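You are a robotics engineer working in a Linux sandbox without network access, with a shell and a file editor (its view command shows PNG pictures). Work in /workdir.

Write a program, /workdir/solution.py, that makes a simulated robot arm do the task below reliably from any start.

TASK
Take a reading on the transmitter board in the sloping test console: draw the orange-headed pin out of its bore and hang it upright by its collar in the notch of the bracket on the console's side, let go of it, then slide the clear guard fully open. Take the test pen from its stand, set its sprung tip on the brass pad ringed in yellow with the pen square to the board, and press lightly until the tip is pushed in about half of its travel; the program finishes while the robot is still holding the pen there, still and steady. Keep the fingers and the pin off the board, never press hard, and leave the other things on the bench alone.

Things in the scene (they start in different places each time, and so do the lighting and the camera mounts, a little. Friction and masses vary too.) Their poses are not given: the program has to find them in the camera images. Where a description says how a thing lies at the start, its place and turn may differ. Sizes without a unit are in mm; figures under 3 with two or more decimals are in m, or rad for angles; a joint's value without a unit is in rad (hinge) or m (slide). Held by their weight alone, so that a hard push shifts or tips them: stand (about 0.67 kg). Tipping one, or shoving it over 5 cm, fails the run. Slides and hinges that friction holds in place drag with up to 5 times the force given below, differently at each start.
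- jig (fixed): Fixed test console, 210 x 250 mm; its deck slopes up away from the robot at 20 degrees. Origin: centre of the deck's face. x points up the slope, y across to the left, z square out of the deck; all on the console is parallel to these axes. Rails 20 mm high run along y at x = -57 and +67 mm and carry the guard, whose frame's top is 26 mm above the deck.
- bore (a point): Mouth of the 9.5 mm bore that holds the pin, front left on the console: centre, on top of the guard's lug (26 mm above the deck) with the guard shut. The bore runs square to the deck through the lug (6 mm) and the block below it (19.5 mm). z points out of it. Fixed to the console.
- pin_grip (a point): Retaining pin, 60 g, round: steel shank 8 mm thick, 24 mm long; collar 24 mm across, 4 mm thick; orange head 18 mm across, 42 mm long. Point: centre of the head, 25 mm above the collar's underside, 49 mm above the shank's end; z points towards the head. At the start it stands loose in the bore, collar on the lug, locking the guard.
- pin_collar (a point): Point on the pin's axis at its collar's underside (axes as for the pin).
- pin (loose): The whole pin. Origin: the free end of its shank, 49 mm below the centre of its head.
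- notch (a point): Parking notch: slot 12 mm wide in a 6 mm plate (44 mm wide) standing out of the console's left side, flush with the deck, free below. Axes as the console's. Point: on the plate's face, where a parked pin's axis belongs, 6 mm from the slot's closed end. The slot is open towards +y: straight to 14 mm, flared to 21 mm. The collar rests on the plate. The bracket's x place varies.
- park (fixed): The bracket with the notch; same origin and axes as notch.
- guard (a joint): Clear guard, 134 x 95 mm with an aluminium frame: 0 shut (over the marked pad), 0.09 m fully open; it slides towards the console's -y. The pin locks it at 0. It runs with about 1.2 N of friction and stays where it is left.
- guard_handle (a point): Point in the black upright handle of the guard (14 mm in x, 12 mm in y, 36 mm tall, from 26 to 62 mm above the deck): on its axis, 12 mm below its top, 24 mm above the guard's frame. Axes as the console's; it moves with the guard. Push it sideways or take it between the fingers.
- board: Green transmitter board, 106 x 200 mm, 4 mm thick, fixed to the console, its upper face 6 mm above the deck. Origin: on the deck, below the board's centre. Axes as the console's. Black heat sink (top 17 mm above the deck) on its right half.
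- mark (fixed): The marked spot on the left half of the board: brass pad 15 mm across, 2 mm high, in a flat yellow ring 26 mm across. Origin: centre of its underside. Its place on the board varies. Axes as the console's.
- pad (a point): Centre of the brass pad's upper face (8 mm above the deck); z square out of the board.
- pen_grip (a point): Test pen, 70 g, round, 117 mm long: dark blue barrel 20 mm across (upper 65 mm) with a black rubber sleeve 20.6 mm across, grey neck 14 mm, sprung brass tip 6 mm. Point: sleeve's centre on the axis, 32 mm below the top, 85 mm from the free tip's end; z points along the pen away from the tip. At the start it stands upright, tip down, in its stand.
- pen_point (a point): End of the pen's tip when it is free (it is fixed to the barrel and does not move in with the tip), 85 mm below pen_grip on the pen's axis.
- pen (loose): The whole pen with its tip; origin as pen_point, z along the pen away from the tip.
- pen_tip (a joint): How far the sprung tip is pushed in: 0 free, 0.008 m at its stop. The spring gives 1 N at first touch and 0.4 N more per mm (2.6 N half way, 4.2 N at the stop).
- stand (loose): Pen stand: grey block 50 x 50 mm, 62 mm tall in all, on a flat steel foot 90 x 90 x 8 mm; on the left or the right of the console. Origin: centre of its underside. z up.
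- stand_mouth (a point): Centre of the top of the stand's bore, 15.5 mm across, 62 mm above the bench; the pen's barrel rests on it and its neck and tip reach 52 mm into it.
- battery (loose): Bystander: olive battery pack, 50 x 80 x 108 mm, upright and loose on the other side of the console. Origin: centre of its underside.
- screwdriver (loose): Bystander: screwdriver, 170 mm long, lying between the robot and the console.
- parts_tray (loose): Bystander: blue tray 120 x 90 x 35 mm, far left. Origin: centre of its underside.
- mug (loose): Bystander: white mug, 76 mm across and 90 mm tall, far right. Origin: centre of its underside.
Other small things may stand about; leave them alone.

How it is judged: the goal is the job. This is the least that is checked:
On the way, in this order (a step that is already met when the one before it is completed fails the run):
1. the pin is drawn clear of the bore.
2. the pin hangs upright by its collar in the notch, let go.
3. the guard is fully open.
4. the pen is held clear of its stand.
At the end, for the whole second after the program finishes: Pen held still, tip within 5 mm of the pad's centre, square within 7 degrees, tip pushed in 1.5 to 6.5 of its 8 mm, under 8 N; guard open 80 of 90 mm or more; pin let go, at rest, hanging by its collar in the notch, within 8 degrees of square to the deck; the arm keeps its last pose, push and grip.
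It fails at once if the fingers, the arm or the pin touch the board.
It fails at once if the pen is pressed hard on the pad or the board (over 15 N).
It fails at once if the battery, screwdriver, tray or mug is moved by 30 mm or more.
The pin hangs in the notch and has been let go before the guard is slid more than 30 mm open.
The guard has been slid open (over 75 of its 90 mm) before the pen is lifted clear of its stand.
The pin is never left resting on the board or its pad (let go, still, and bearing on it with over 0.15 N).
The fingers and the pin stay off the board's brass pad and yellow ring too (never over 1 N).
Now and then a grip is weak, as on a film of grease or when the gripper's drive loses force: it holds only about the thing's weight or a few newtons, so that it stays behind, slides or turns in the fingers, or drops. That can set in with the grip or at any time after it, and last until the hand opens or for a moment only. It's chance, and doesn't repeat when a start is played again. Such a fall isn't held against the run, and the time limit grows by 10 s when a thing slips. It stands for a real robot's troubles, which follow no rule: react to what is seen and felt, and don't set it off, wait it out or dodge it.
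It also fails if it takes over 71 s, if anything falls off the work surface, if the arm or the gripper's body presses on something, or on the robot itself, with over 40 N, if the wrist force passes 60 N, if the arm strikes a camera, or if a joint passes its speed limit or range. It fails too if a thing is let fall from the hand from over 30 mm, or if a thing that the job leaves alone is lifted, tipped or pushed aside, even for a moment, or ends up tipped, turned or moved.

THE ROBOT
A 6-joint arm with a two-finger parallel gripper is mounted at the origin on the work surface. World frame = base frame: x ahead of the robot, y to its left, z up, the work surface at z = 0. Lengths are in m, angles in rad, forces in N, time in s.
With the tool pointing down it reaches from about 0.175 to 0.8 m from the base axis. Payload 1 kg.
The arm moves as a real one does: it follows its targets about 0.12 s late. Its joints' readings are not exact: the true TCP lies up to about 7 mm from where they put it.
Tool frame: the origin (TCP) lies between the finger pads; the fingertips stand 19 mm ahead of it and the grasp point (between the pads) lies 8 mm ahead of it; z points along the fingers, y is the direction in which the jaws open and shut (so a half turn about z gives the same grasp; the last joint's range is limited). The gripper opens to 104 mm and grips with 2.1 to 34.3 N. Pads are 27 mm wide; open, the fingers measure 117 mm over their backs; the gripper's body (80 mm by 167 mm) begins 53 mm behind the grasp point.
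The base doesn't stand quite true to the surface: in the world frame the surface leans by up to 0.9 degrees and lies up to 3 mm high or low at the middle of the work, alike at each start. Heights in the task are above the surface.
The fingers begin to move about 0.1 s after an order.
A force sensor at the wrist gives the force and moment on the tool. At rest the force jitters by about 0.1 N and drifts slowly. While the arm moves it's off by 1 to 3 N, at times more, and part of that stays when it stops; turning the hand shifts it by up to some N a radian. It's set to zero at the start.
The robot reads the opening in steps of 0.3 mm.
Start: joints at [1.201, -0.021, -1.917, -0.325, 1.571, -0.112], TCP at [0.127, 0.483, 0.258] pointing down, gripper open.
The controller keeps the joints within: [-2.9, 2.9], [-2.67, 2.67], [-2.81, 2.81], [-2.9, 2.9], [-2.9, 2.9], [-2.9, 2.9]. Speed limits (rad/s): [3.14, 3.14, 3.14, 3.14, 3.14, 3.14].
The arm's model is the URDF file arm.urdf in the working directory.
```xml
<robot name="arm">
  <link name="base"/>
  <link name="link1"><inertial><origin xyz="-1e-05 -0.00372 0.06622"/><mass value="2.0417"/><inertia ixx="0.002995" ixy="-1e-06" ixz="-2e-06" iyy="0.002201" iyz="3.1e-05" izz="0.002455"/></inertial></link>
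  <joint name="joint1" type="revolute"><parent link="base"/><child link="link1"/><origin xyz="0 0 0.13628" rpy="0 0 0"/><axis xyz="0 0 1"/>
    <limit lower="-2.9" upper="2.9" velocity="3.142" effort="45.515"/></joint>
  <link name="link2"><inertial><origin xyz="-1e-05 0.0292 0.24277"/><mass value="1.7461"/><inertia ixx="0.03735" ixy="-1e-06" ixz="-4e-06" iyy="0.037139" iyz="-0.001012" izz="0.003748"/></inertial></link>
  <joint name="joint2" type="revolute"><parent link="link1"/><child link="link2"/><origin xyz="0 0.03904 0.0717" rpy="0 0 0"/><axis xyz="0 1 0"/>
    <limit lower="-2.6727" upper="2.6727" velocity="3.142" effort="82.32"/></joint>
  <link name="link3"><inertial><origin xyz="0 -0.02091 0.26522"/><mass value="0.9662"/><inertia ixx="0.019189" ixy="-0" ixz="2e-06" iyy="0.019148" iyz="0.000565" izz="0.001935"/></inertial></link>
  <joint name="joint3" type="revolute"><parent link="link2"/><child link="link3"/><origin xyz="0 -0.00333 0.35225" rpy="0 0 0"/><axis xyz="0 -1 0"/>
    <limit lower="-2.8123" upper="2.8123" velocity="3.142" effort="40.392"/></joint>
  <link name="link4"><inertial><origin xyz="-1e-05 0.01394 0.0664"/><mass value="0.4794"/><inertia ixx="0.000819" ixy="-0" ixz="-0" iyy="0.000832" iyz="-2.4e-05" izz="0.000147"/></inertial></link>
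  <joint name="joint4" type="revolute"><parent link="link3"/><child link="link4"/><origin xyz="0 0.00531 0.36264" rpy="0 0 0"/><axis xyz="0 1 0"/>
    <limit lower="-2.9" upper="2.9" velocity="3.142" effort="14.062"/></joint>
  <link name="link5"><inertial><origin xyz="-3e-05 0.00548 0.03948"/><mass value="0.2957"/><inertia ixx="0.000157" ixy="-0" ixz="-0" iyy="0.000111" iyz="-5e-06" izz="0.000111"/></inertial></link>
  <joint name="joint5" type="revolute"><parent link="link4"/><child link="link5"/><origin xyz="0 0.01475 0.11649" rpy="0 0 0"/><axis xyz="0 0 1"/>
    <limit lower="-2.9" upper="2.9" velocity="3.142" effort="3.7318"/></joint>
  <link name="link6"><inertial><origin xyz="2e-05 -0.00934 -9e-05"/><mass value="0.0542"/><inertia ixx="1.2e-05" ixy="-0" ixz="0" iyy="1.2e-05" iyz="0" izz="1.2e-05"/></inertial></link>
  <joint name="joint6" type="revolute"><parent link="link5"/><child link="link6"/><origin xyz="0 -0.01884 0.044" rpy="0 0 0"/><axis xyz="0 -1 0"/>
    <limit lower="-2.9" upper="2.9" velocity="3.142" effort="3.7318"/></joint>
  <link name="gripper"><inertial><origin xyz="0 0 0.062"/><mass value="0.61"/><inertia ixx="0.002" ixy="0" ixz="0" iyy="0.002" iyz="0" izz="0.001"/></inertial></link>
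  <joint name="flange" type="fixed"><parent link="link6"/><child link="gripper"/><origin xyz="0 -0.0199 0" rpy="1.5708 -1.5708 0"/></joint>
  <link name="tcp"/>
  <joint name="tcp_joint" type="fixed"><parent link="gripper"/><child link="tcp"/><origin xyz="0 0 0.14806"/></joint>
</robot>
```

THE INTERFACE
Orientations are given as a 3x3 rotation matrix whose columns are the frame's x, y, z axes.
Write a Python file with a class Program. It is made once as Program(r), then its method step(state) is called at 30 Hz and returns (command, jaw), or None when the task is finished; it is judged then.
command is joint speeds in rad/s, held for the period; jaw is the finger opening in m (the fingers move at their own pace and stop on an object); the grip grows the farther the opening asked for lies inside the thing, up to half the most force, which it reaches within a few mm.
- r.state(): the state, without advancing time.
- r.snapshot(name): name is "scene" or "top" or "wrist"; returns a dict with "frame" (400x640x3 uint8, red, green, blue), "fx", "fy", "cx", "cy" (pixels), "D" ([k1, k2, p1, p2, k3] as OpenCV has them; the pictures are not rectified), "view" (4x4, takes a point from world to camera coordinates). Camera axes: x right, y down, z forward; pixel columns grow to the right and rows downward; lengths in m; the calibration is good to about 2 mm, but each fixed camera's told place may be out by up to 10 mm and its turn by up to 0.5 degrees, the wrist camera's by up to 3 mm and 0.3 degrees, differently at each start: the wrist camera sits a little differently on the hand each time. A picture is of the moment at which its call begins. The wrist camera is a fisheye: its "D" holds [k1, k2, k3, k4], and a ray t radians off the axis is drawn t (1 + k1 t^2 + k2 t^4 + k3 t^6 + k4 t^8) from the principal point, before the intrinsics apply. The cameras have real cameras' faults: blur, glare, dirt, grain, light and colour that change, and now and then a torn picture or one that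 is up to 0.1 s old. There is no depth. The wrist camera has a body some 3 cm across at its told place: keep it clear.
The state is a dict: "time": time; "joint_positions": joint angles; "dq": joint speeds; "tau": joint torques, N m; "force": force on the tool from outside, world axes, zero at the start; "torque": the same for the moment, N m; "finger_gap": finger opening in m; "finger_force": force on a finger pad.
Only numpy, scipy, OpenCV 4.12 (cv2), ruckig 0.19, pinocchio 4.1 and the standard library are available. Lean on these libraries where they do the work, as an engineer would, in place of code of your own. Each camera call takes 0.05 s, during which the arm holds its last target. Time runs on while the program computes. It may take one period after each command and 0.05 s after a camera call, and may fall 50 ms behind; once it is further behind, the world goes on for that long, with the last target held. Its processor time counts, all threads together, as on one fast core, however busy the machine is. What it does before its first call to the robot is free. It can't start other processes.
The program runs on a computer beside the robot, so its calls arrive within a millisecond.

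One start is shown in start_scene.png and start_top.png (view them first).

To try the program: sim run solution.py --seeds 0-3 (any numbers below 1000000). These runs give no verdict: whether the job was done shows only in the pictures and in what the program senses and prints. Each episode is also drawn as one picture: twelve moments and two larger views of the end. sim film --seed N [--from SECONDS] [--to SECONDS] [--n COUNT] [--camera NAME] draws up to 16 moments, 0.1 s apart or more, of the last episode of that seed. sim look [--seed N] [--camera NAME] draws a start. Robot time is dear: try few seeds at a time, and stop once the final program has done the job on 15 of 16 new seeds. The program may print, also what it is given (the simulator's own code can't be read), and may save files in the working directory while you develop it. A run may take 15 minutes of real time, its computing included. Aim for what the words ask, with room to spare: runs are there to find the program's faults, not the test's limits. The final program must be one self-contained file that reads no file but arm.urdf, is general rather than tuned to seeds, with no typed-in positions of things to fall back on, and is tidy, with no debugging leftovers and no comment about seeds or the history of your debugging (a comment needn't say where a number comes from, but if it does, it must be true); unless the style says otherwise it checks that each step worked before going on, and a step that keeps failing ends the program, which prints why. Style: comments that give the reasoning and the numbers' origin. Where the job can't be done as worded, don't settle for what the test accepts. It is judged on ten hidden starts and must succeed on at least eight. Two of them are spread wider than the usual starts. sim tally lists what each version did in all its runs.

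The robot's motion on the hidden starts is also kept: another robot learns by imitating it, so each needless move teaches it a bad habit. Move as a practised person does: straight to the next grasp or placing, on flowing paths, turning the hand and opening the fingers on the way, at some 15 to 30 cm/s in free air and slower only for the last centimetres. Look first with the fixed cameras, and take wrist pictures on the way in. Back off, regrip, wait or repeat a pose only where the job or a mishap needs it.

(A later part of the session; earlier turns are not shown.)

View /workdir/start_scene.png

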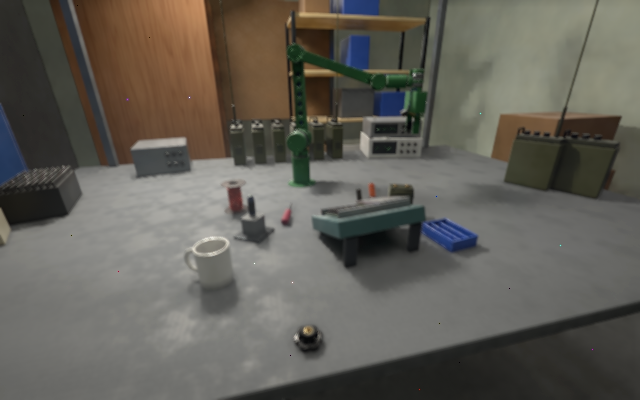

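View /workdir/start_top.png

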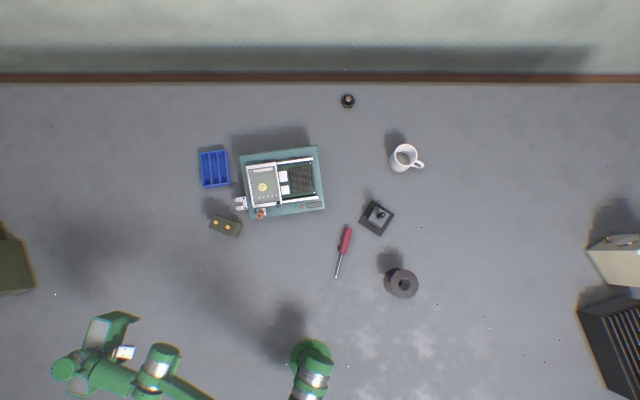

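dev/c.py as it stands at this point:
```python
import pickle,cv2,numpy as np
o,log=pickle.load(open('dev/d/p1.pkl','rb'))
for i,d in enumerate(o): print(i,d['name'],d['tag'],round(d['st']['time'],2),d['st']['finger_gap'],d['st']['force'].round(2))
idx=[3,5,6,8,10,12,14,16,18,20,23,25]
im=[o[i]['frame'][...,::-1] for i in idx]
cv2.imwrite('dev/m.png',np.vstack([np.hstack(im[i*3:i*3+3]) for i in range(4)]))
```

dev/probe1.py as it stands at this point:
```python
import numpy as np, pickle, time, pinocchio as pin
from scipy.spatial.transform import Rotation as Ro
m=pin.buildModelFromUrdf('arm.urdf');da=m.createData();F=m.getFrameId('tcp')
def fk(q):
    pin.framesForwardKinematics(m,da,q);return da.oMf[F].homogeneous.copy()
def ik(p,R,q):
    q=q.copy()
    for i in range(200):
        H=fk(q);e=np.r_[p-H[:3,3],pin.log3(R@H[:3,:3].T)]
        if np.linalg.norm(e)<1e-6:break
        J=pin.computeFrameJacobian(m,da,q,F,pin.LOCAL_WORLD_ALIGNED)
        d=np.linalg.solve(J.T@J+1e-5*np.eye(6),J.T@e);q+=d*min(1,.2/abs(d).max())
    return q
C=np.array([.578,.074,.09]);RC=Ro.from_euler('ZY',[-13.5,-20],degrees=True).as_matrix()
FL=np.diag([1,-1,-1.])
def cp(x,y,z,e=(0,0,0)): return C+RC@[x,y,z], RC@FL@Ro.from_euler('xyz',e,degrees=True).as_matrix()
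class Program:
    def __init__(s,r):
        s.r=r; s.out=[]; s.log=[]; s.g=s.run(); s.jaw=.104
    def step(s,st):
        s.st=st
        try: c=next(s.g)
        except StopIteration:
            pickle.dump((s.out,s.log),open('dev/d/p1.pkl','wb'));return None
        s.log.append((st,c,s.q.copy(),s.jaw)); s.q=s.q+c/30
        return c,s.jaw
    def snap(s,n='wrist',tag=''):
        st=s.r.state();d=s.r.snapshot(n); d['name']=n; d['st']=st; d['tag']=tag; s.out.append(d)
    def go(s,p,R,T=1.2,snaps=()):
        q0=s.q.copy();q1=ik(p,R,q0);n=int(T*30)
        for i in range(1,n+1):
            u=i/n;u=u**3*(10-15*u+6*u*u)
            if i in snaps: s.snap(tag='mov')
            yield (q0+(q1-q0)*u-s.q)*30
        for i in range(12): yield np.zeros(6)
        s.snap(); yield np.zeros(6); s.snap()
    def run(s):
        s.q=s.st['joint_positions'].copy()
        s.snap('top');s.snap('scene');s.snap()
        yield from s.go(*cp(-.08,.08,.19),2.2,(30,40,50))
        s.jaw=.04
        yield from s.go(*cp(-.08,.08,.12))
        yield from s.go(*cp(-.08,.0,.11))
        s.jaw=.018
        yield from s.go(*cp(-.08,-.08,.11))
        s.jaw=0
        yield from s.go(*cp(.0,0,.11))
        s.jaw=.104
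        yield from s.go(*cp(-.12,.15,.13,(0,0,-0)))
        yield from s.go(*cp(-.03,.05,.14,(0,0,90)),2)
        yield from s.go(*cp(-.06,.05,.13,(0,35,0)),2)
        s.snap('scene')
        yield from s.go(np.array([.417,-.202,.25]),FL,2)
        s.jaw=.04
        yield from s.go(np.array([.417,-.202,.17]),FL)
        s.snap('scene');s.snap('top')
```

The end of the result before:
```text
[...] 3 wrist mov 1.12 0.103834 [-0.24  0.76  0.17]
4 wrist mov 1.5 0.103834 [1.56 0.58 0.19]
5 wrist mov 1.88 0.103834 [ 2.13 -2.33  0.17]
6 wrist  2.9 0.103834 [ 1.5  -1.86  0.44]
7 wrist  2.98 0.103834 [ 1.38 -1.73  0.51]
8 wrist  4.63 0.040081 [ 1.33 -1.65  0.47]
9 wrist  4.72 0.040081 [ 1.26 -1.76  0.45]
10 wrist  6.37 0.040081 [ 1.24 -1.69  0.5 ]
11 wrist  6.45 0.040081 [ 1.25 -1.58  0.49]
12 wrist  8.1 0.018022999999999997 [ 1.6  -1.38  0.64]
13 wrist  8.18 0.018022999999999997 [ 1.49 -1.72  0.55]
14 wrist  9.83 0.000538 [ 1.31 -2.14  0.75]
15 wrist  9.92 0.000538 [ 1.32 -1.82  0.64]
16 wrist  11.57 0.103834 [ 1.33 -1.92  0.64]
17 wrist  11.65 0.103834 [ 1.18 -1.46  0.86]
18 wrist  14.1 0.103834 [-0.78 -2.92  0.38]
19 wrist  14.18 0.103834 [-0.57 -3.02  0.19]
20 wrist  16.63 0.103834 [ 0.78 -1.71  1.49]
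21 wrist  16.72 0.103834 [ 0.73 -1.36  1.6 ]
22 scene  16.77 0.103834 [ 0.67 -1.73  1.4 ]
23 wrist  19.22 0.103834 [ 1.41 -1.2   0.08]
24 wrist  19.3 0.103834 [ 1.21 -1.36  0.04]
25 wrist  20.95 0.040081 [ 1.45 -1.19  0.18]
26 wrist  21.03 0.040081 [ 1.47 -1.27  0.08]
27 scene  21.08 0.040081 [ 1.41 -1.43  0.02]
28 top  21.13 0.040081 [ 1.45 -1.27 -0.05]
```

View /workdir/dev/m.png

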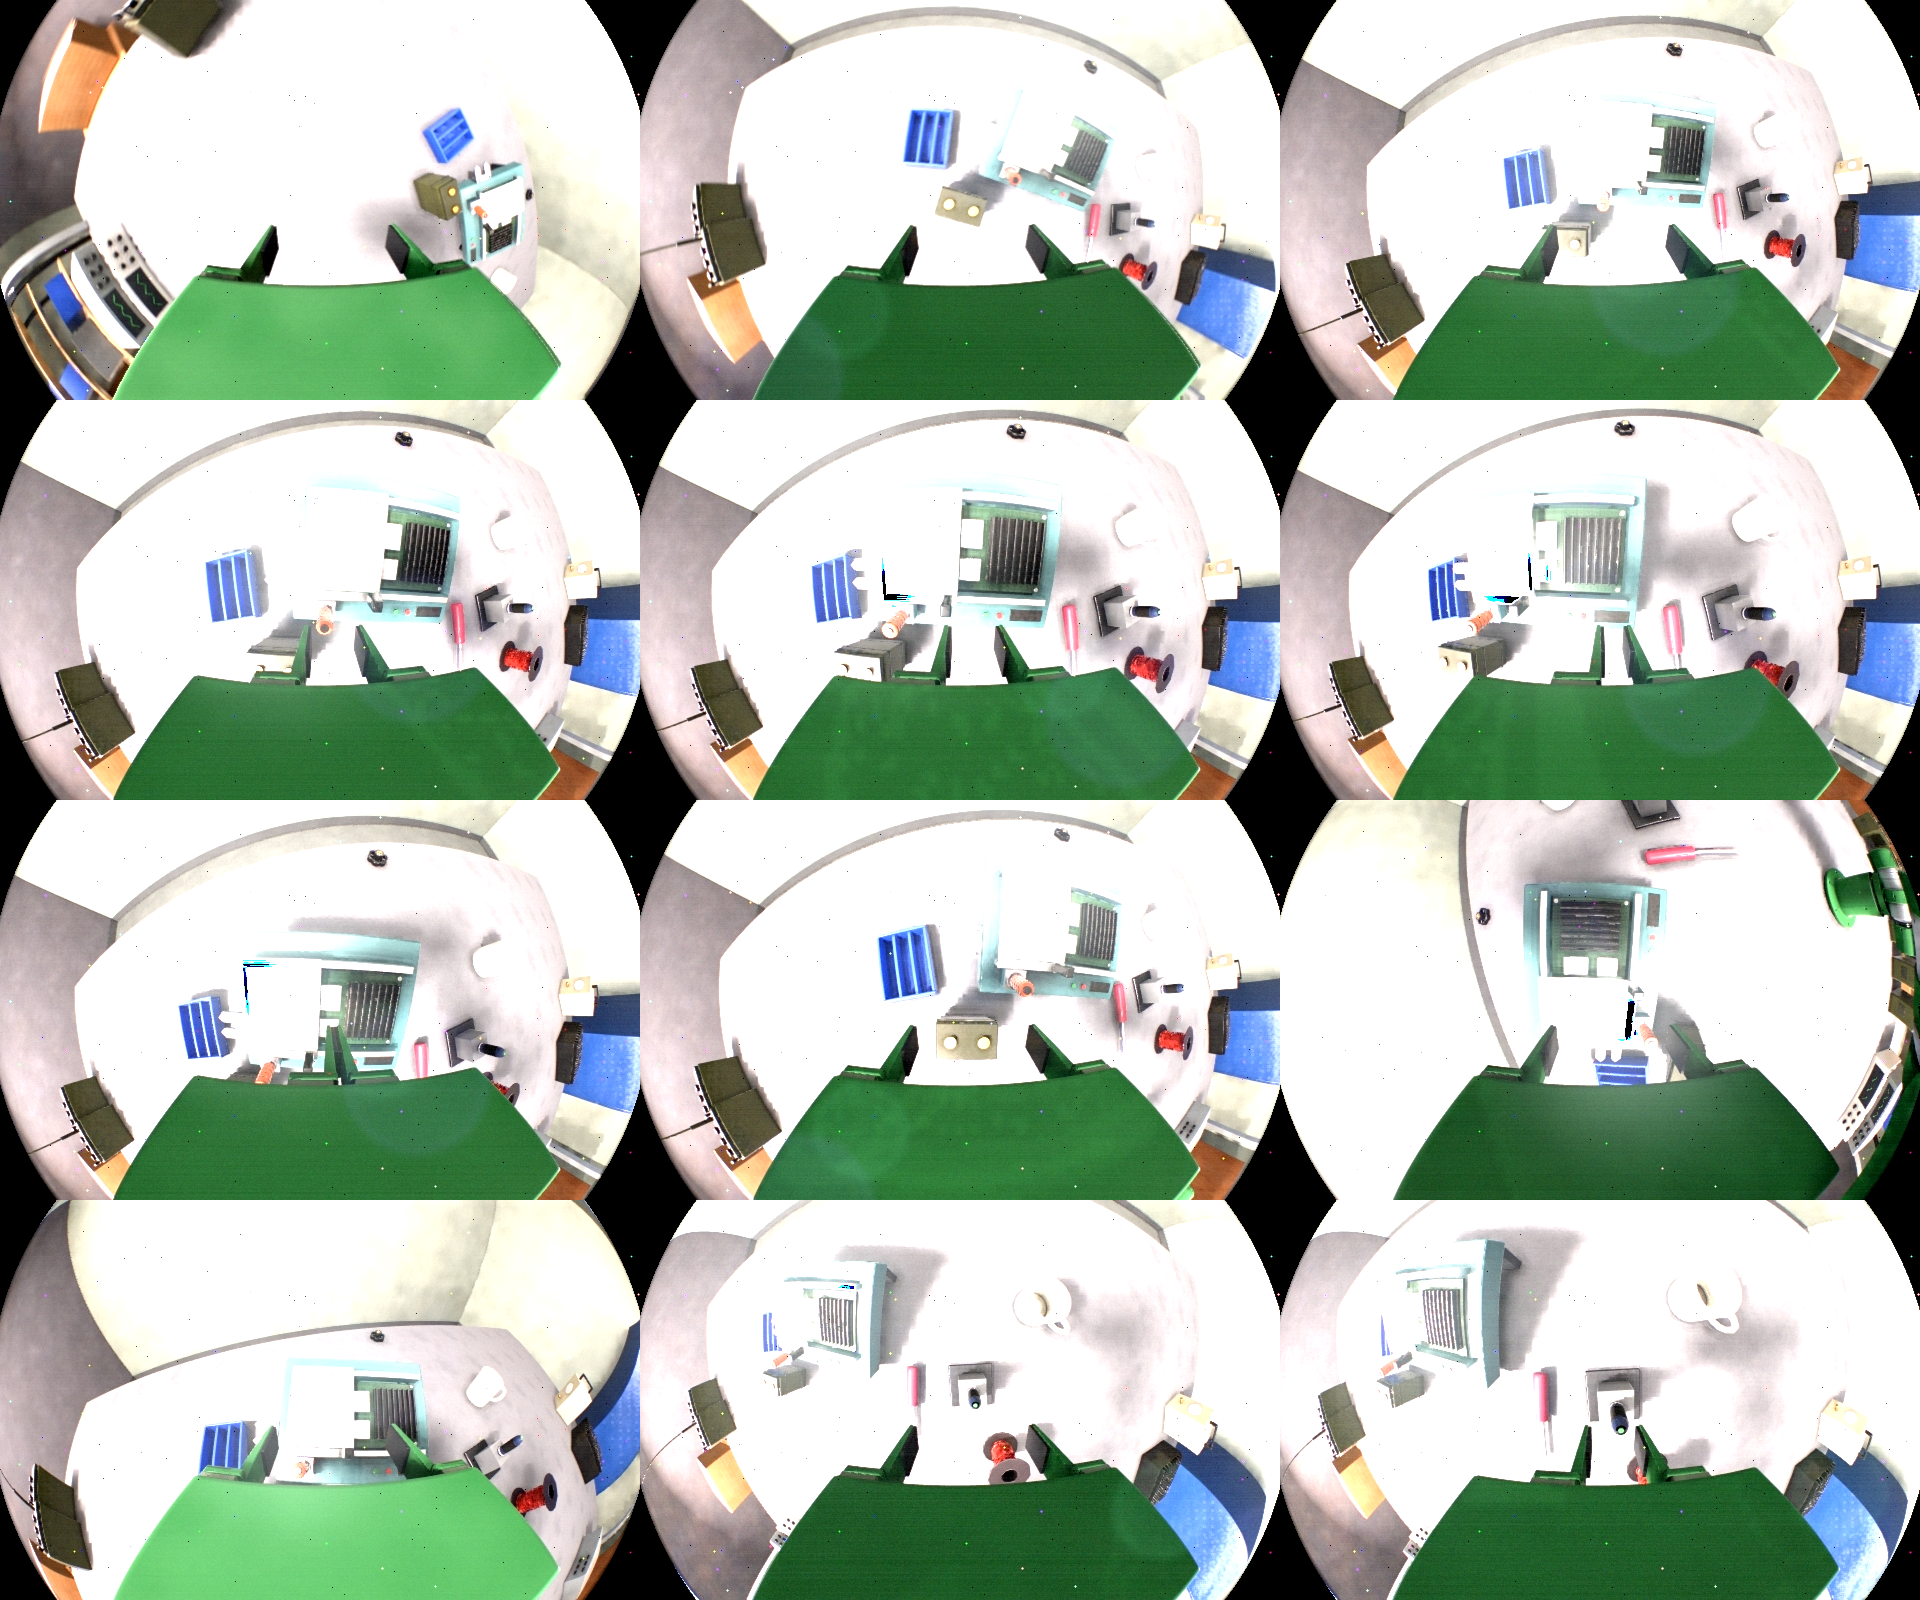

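```bash
cd /workdir; mkdir -p dev/look; for s in $(seq 0 47); do for c in wrist top scene; do p=$(sim look --seed $s --camera $c | sed 's/picture: //'); mv $p dev/look/${c}_$s.png; done; done; python -c "
import cv2,numpy as np
for c in ['wrist','top','scene']:
  im=[cv2.imread(f'dev/look/{c}_{i}.png') for i in range(48)]
  if c=='wrist': im=[cv2.resize(i,(320,200),interpolation=cv2.INTER_AREA) for i in im]
  elif c=='top': im=[i[100:300,160:480].copy() for i in im]
  else: im=[i[130:330,180:500].copy() for i in im]
  for k,i in enumerate(im): cv2.putText(i,str(k),(2,16),0,.6,(0,0,255),2)
  cv2.imwrite(f'dev/m_{c}.png',np.vstack([np.hstack(im[i*6:i*6+6]) for i in range(8)]))
"
```

View /workdir/dev/m_wrist.png

View /workdir/dev/m_top.png

View /workdir/dev/m_scene.png

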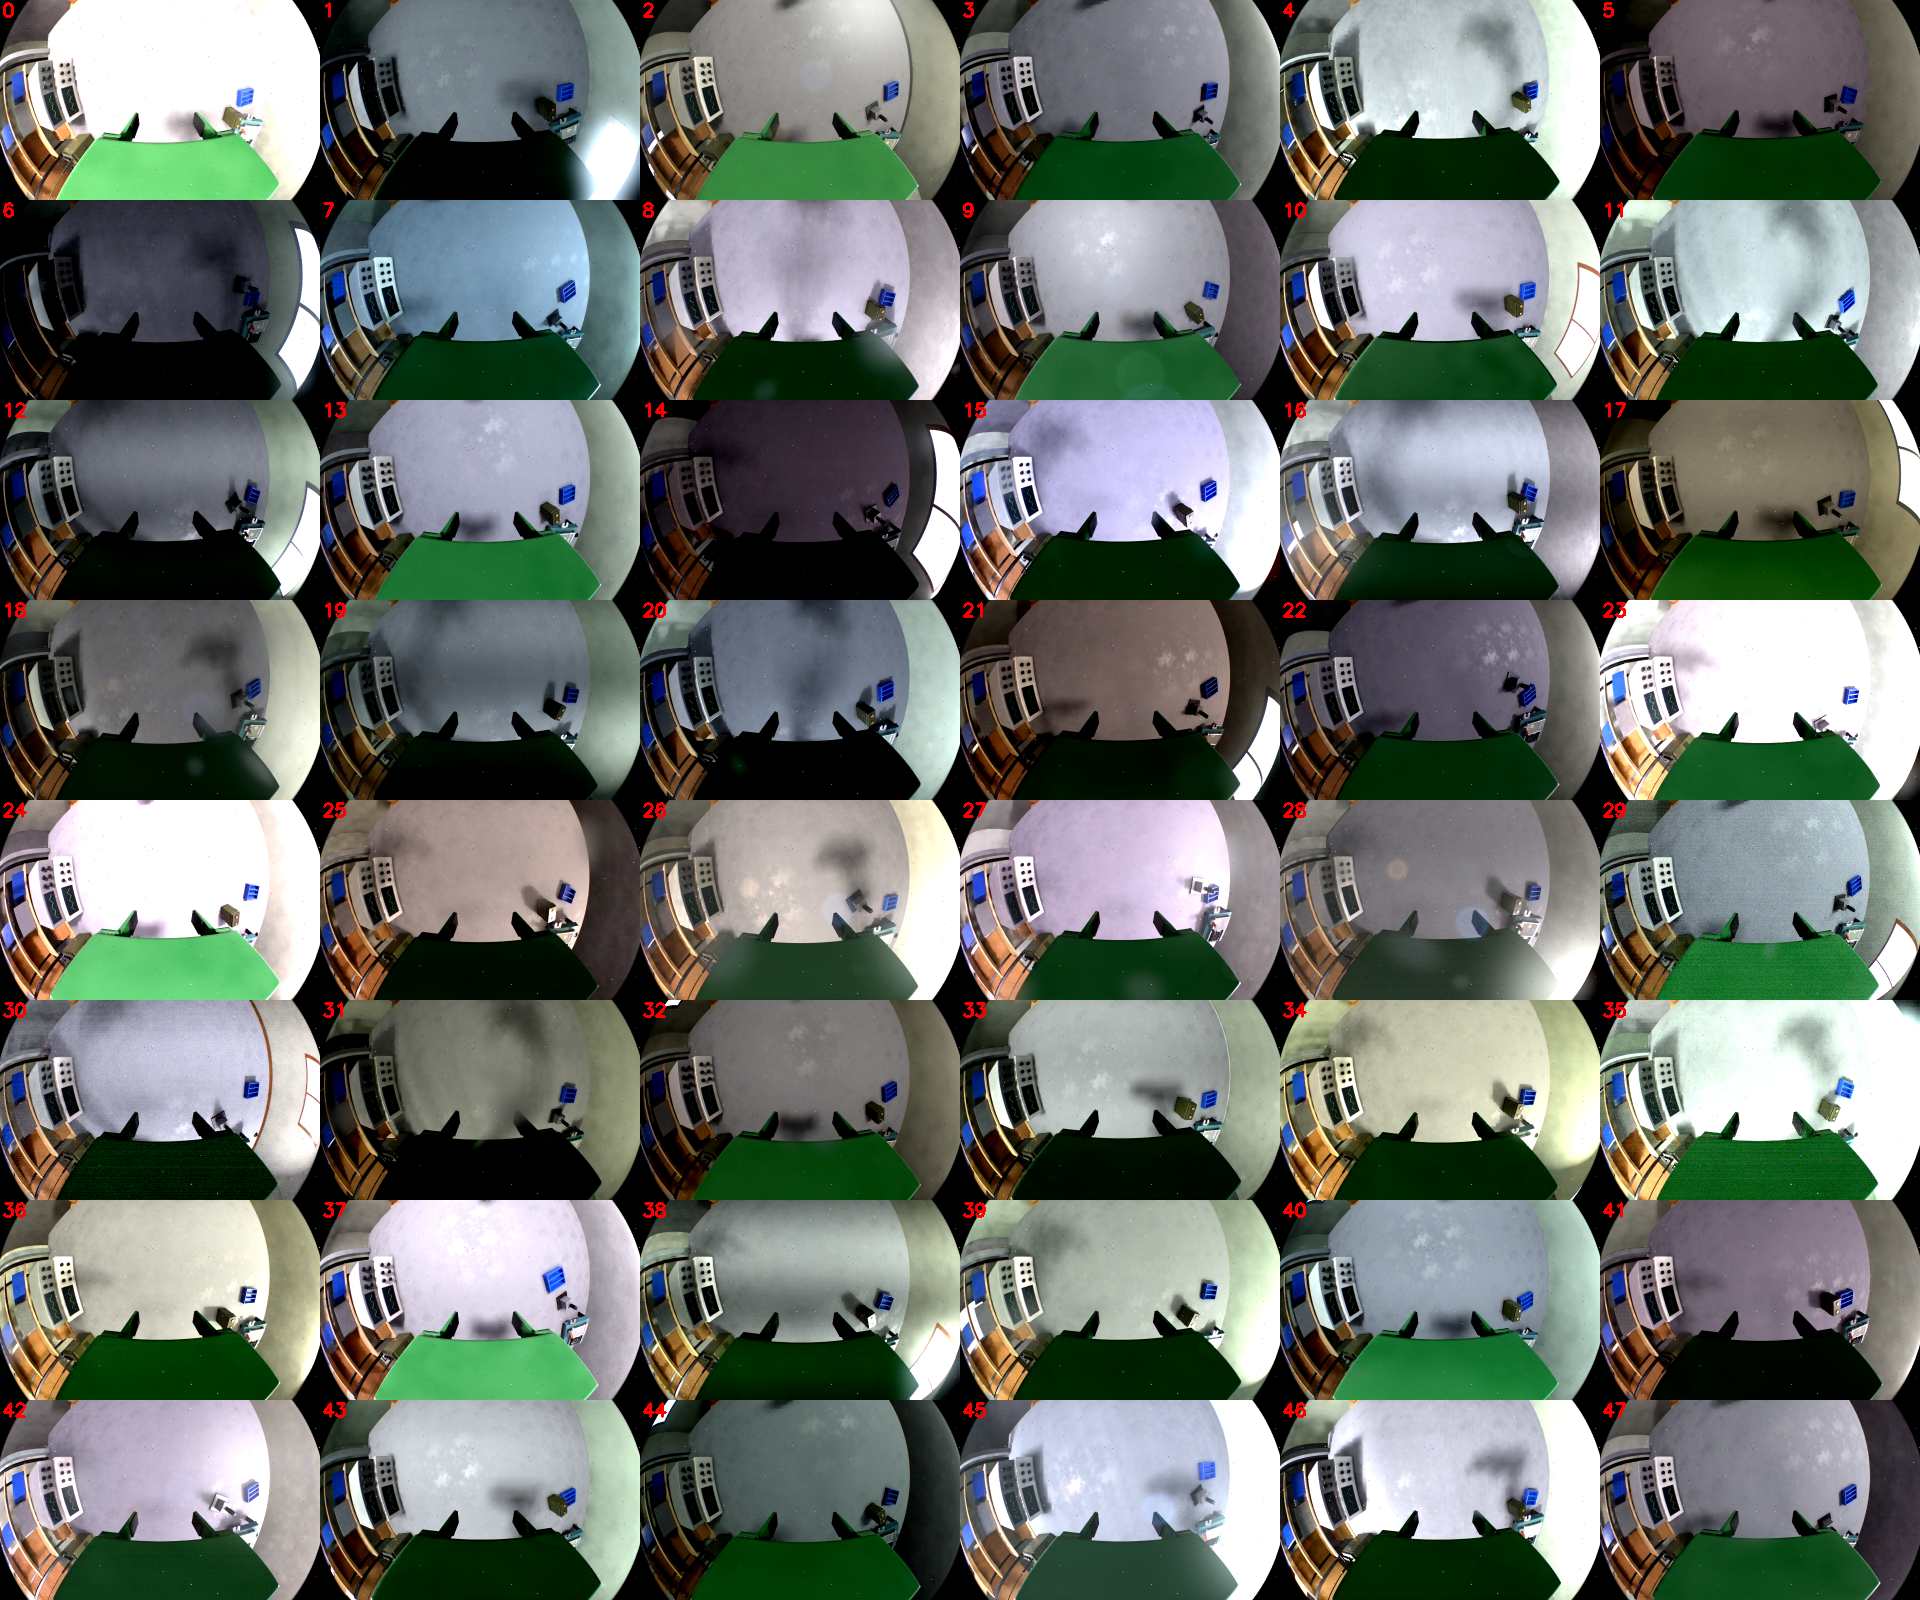

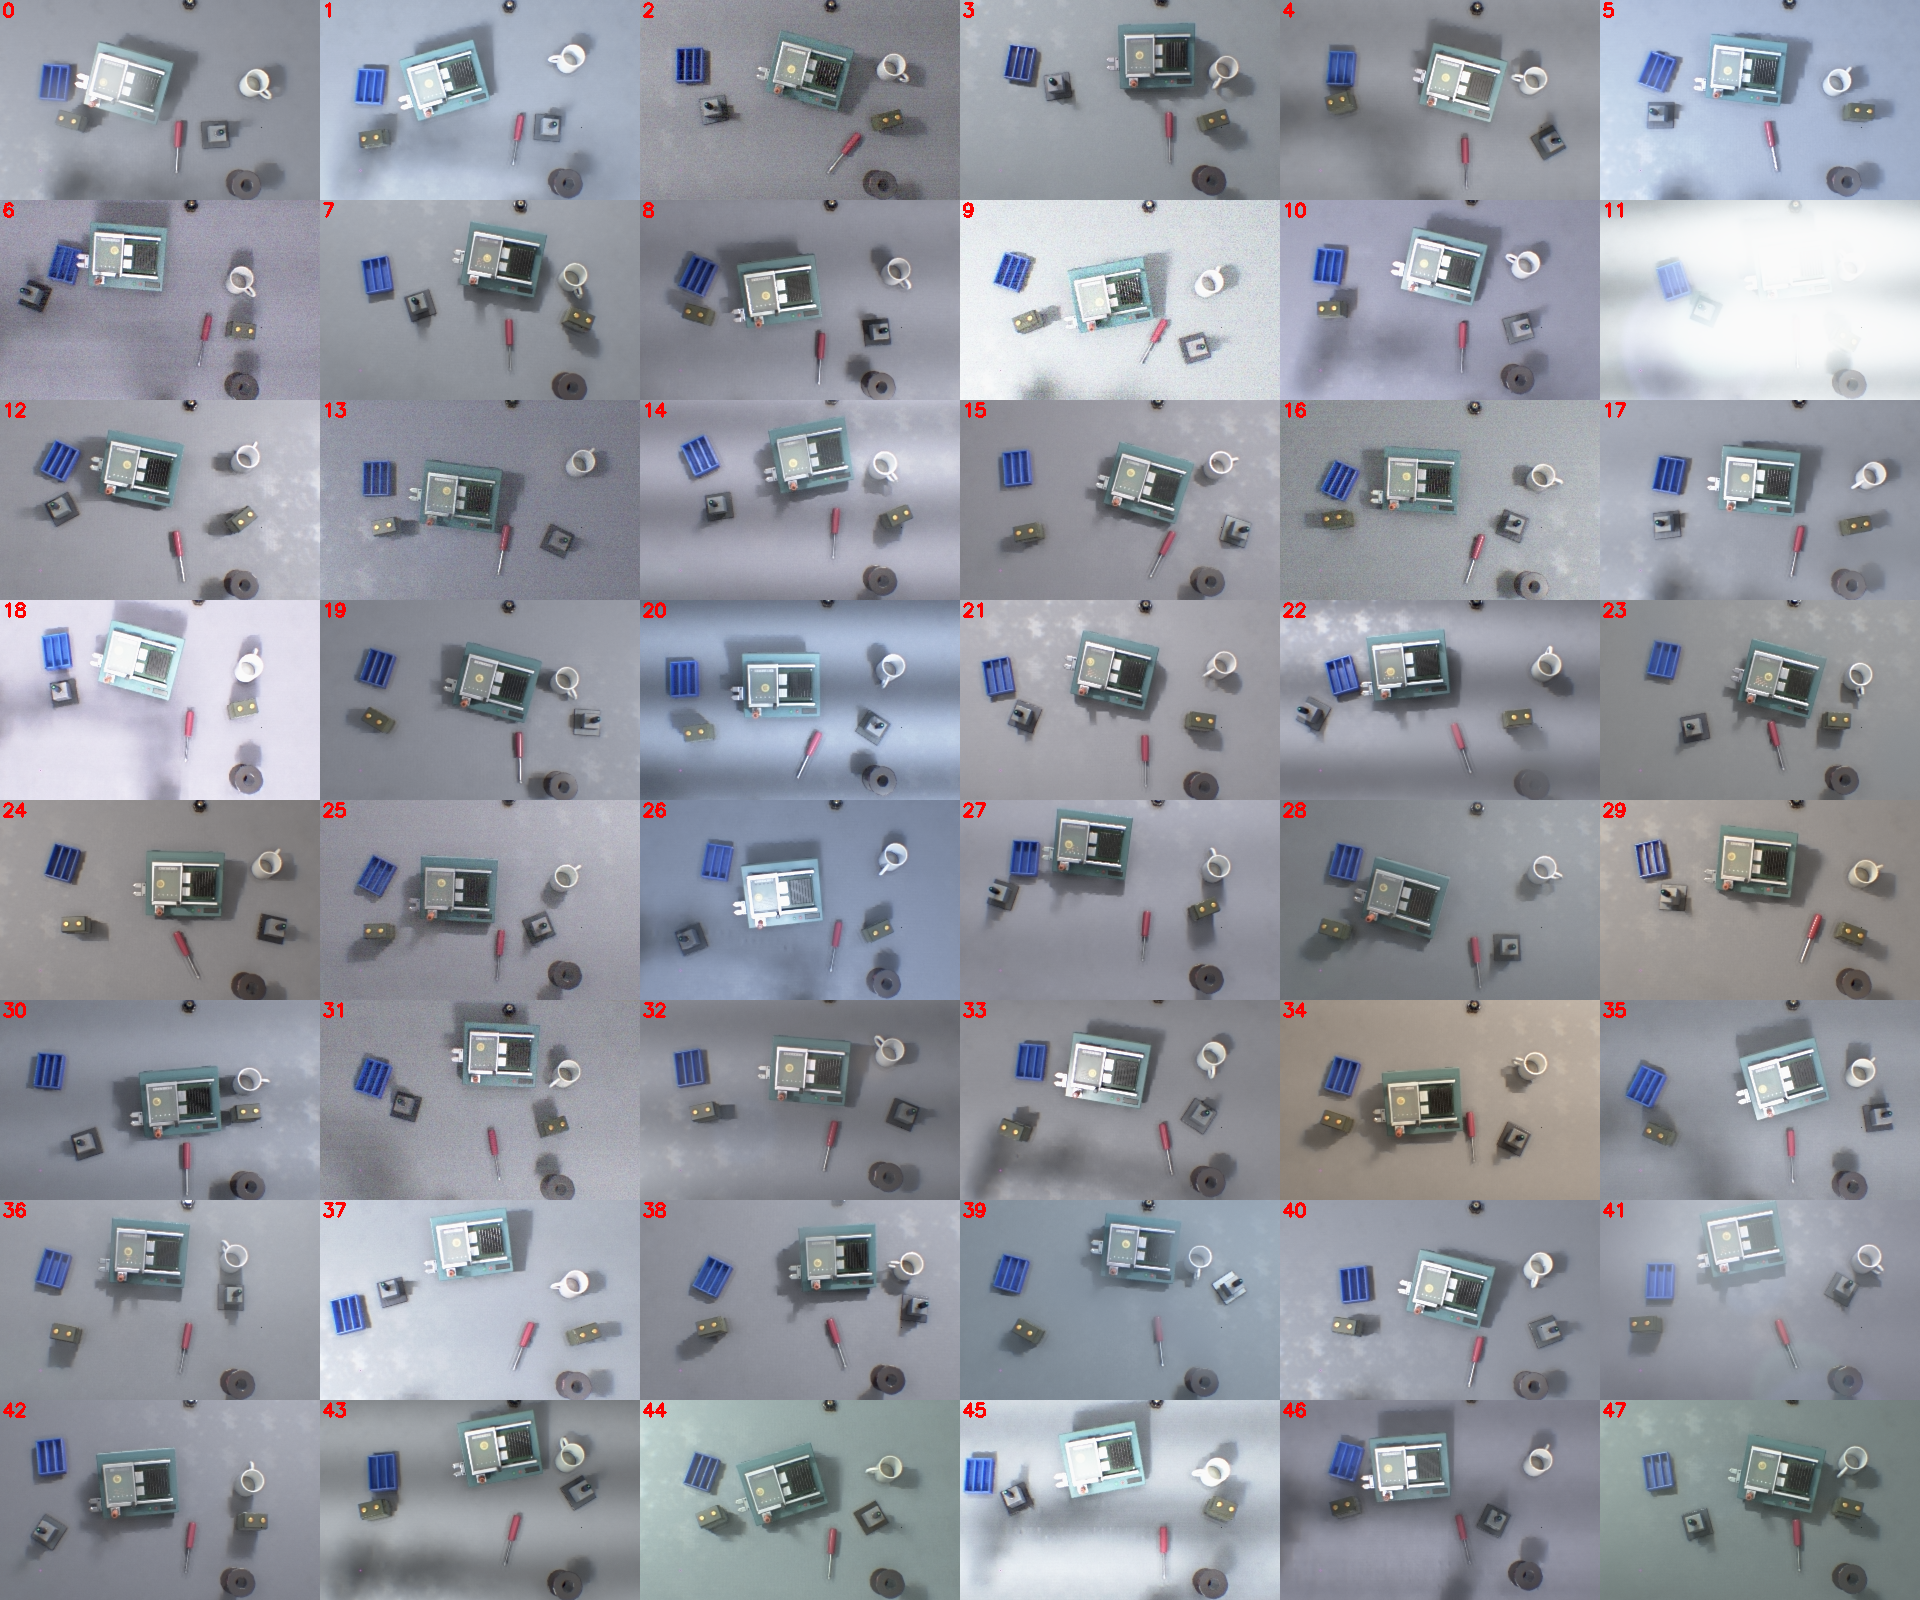

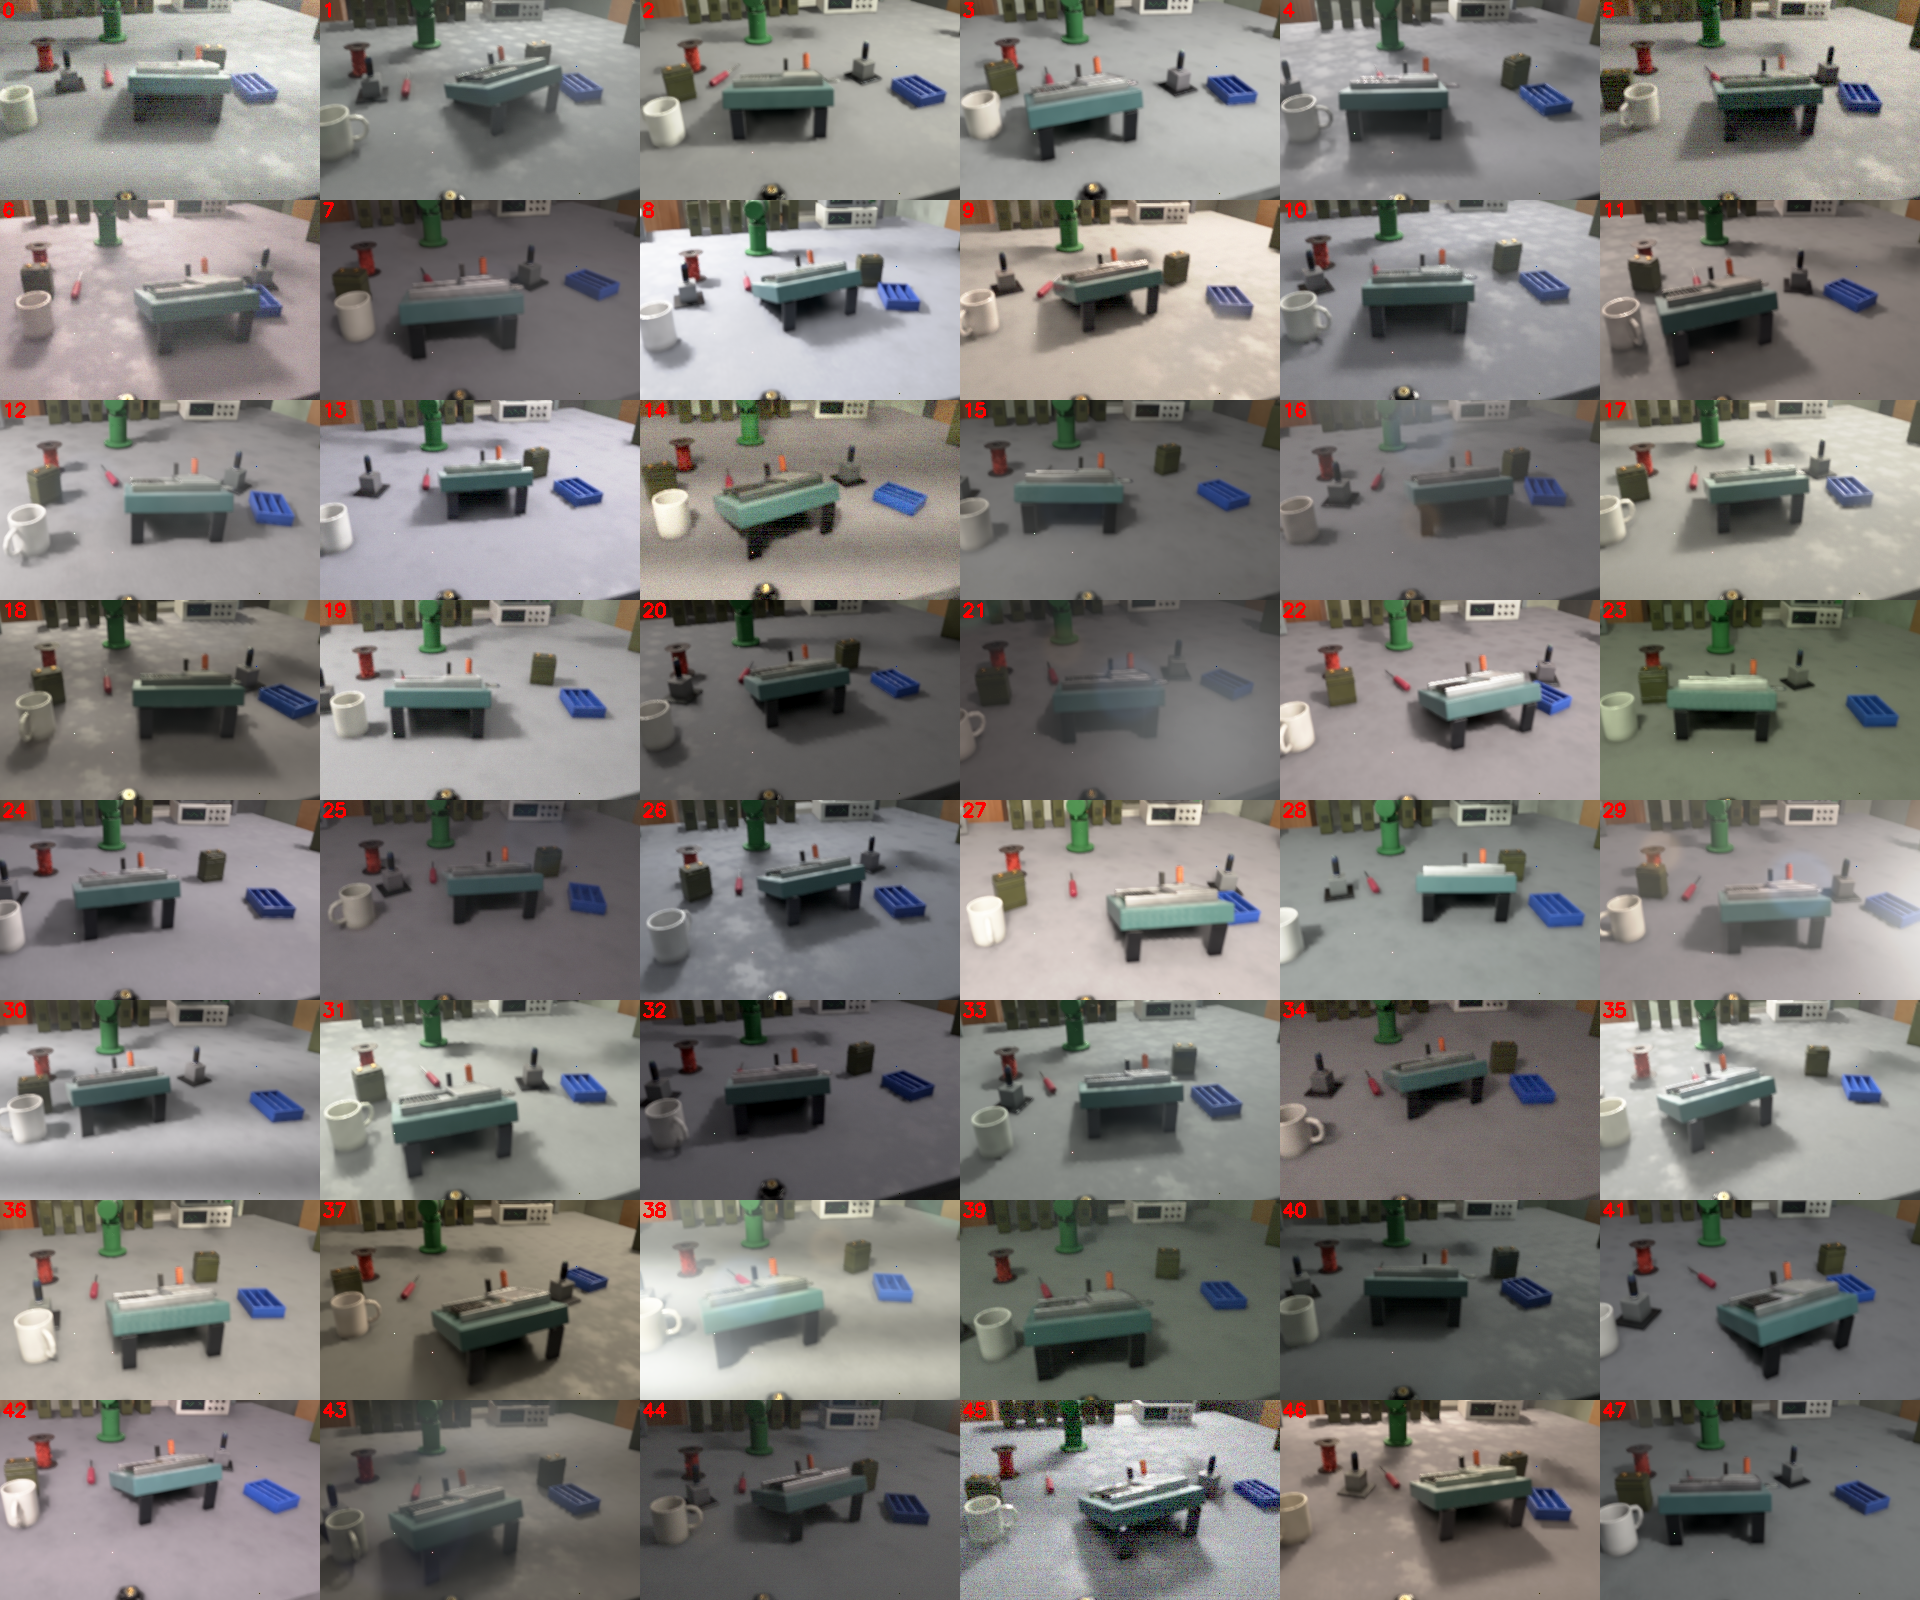

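```bash
cd /workdir; python - <<'E'
s=open('dev/probe1.py').read()
s=s.replace("p1.pkl","p2.pkl").replace("        yield from s.go(*cp(-.08,.08,.19)","""        global C,RC
        d=s.out[0]
        import cv2
        def pt(u,v,z):
            K=np.array([[d['fx'],0,d['cx']],[0,d['fy'],d['cy']],[0,0,1]]);p=cv2.undistortPoints(np.array([[[u,v]]],float),K,d['D'])[0,0]
            T=np.linalg.inv(d['view']);c=T[:3,3];r=T[:3,:3]@[*p,1];return c+r*(z-c[2])/r[2]
        P=np.array([pt(265,159,.12),pt(343,167,.12),pt(337,233,.048),pt(259,226,.048)]);C=P.mean(0);y=P[0]+P[3]-P[1]-P[2]
        RC=Ro.from_euler('ZY',[np.degrees(np.arctan2(-y[0],y[1])),-20],degrees=True).as_matrix();S=pt(400,241,.127);print(C,RC,S)
        s.out[0]['C']=(C,RC,S)
        yield from s.go(*cp(-.08,.08,.19)""").replace("np.array([.417,-.202,.25])","S+[0,0,.12]").replace("np.array([.417,-.202,.17])","S+[0,0,.04]").replace("cp(-.06,.05,.13,(0,35,0))","cp(-.19,.08,.07,(0,30,0))").replace("cp(-.12,.15,.13,(0,0,-0))","cp(-.08,.15,.10)")
s=s.replace("        s.snap('scene');s.snap('top')\n","        s.snap('scene');s.snap('top')\n        yield from s.go(S+[-.05,0.05,.04],FL)\n")
open('dev/probe2.py','w').write(s)
E
sim run dev/probe2.py --seeds 13; sed -i 's/p1.pkl/p2.pkl/' dev/c.py; python dev/c.py >/dev/null
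```

View /workdir/dev/m.png

```text
seed 13: stopped at 17.60 s: the force at the wrist passed 60 N (17.6 s)
  peaks (forces smoothed over 0.04 s; joint_speed as a share of its limit): {'wrist_N': 68.19, 'joint_speed': 0.72}
  printed:
    [0.53397371 0.0544545  0.084     ] [[ 0.93418571  0.1081033  -0.34001579]
     [-0.10158387  0.99413967  0.03697351]
     [ 0.34202014  0.          0.93969262]] [ 0.38528973 -0.25304853  0.127     ]
seed 13 drawn, picture: /workdir/pics/film_4_13.png
1 run
Traceback (most recent call last):
  File "/workdir/dev/c.py", line 2, in <module>
    o,log=pickle.load(open('dev/d/p2.pkl','rb'))
                      ~~~~^^^^^^^^^^^^^^^^^^^^^
FileNotFoundError: [Errno 2] No such file or directory: 'dev/d/p2.pkl'
```

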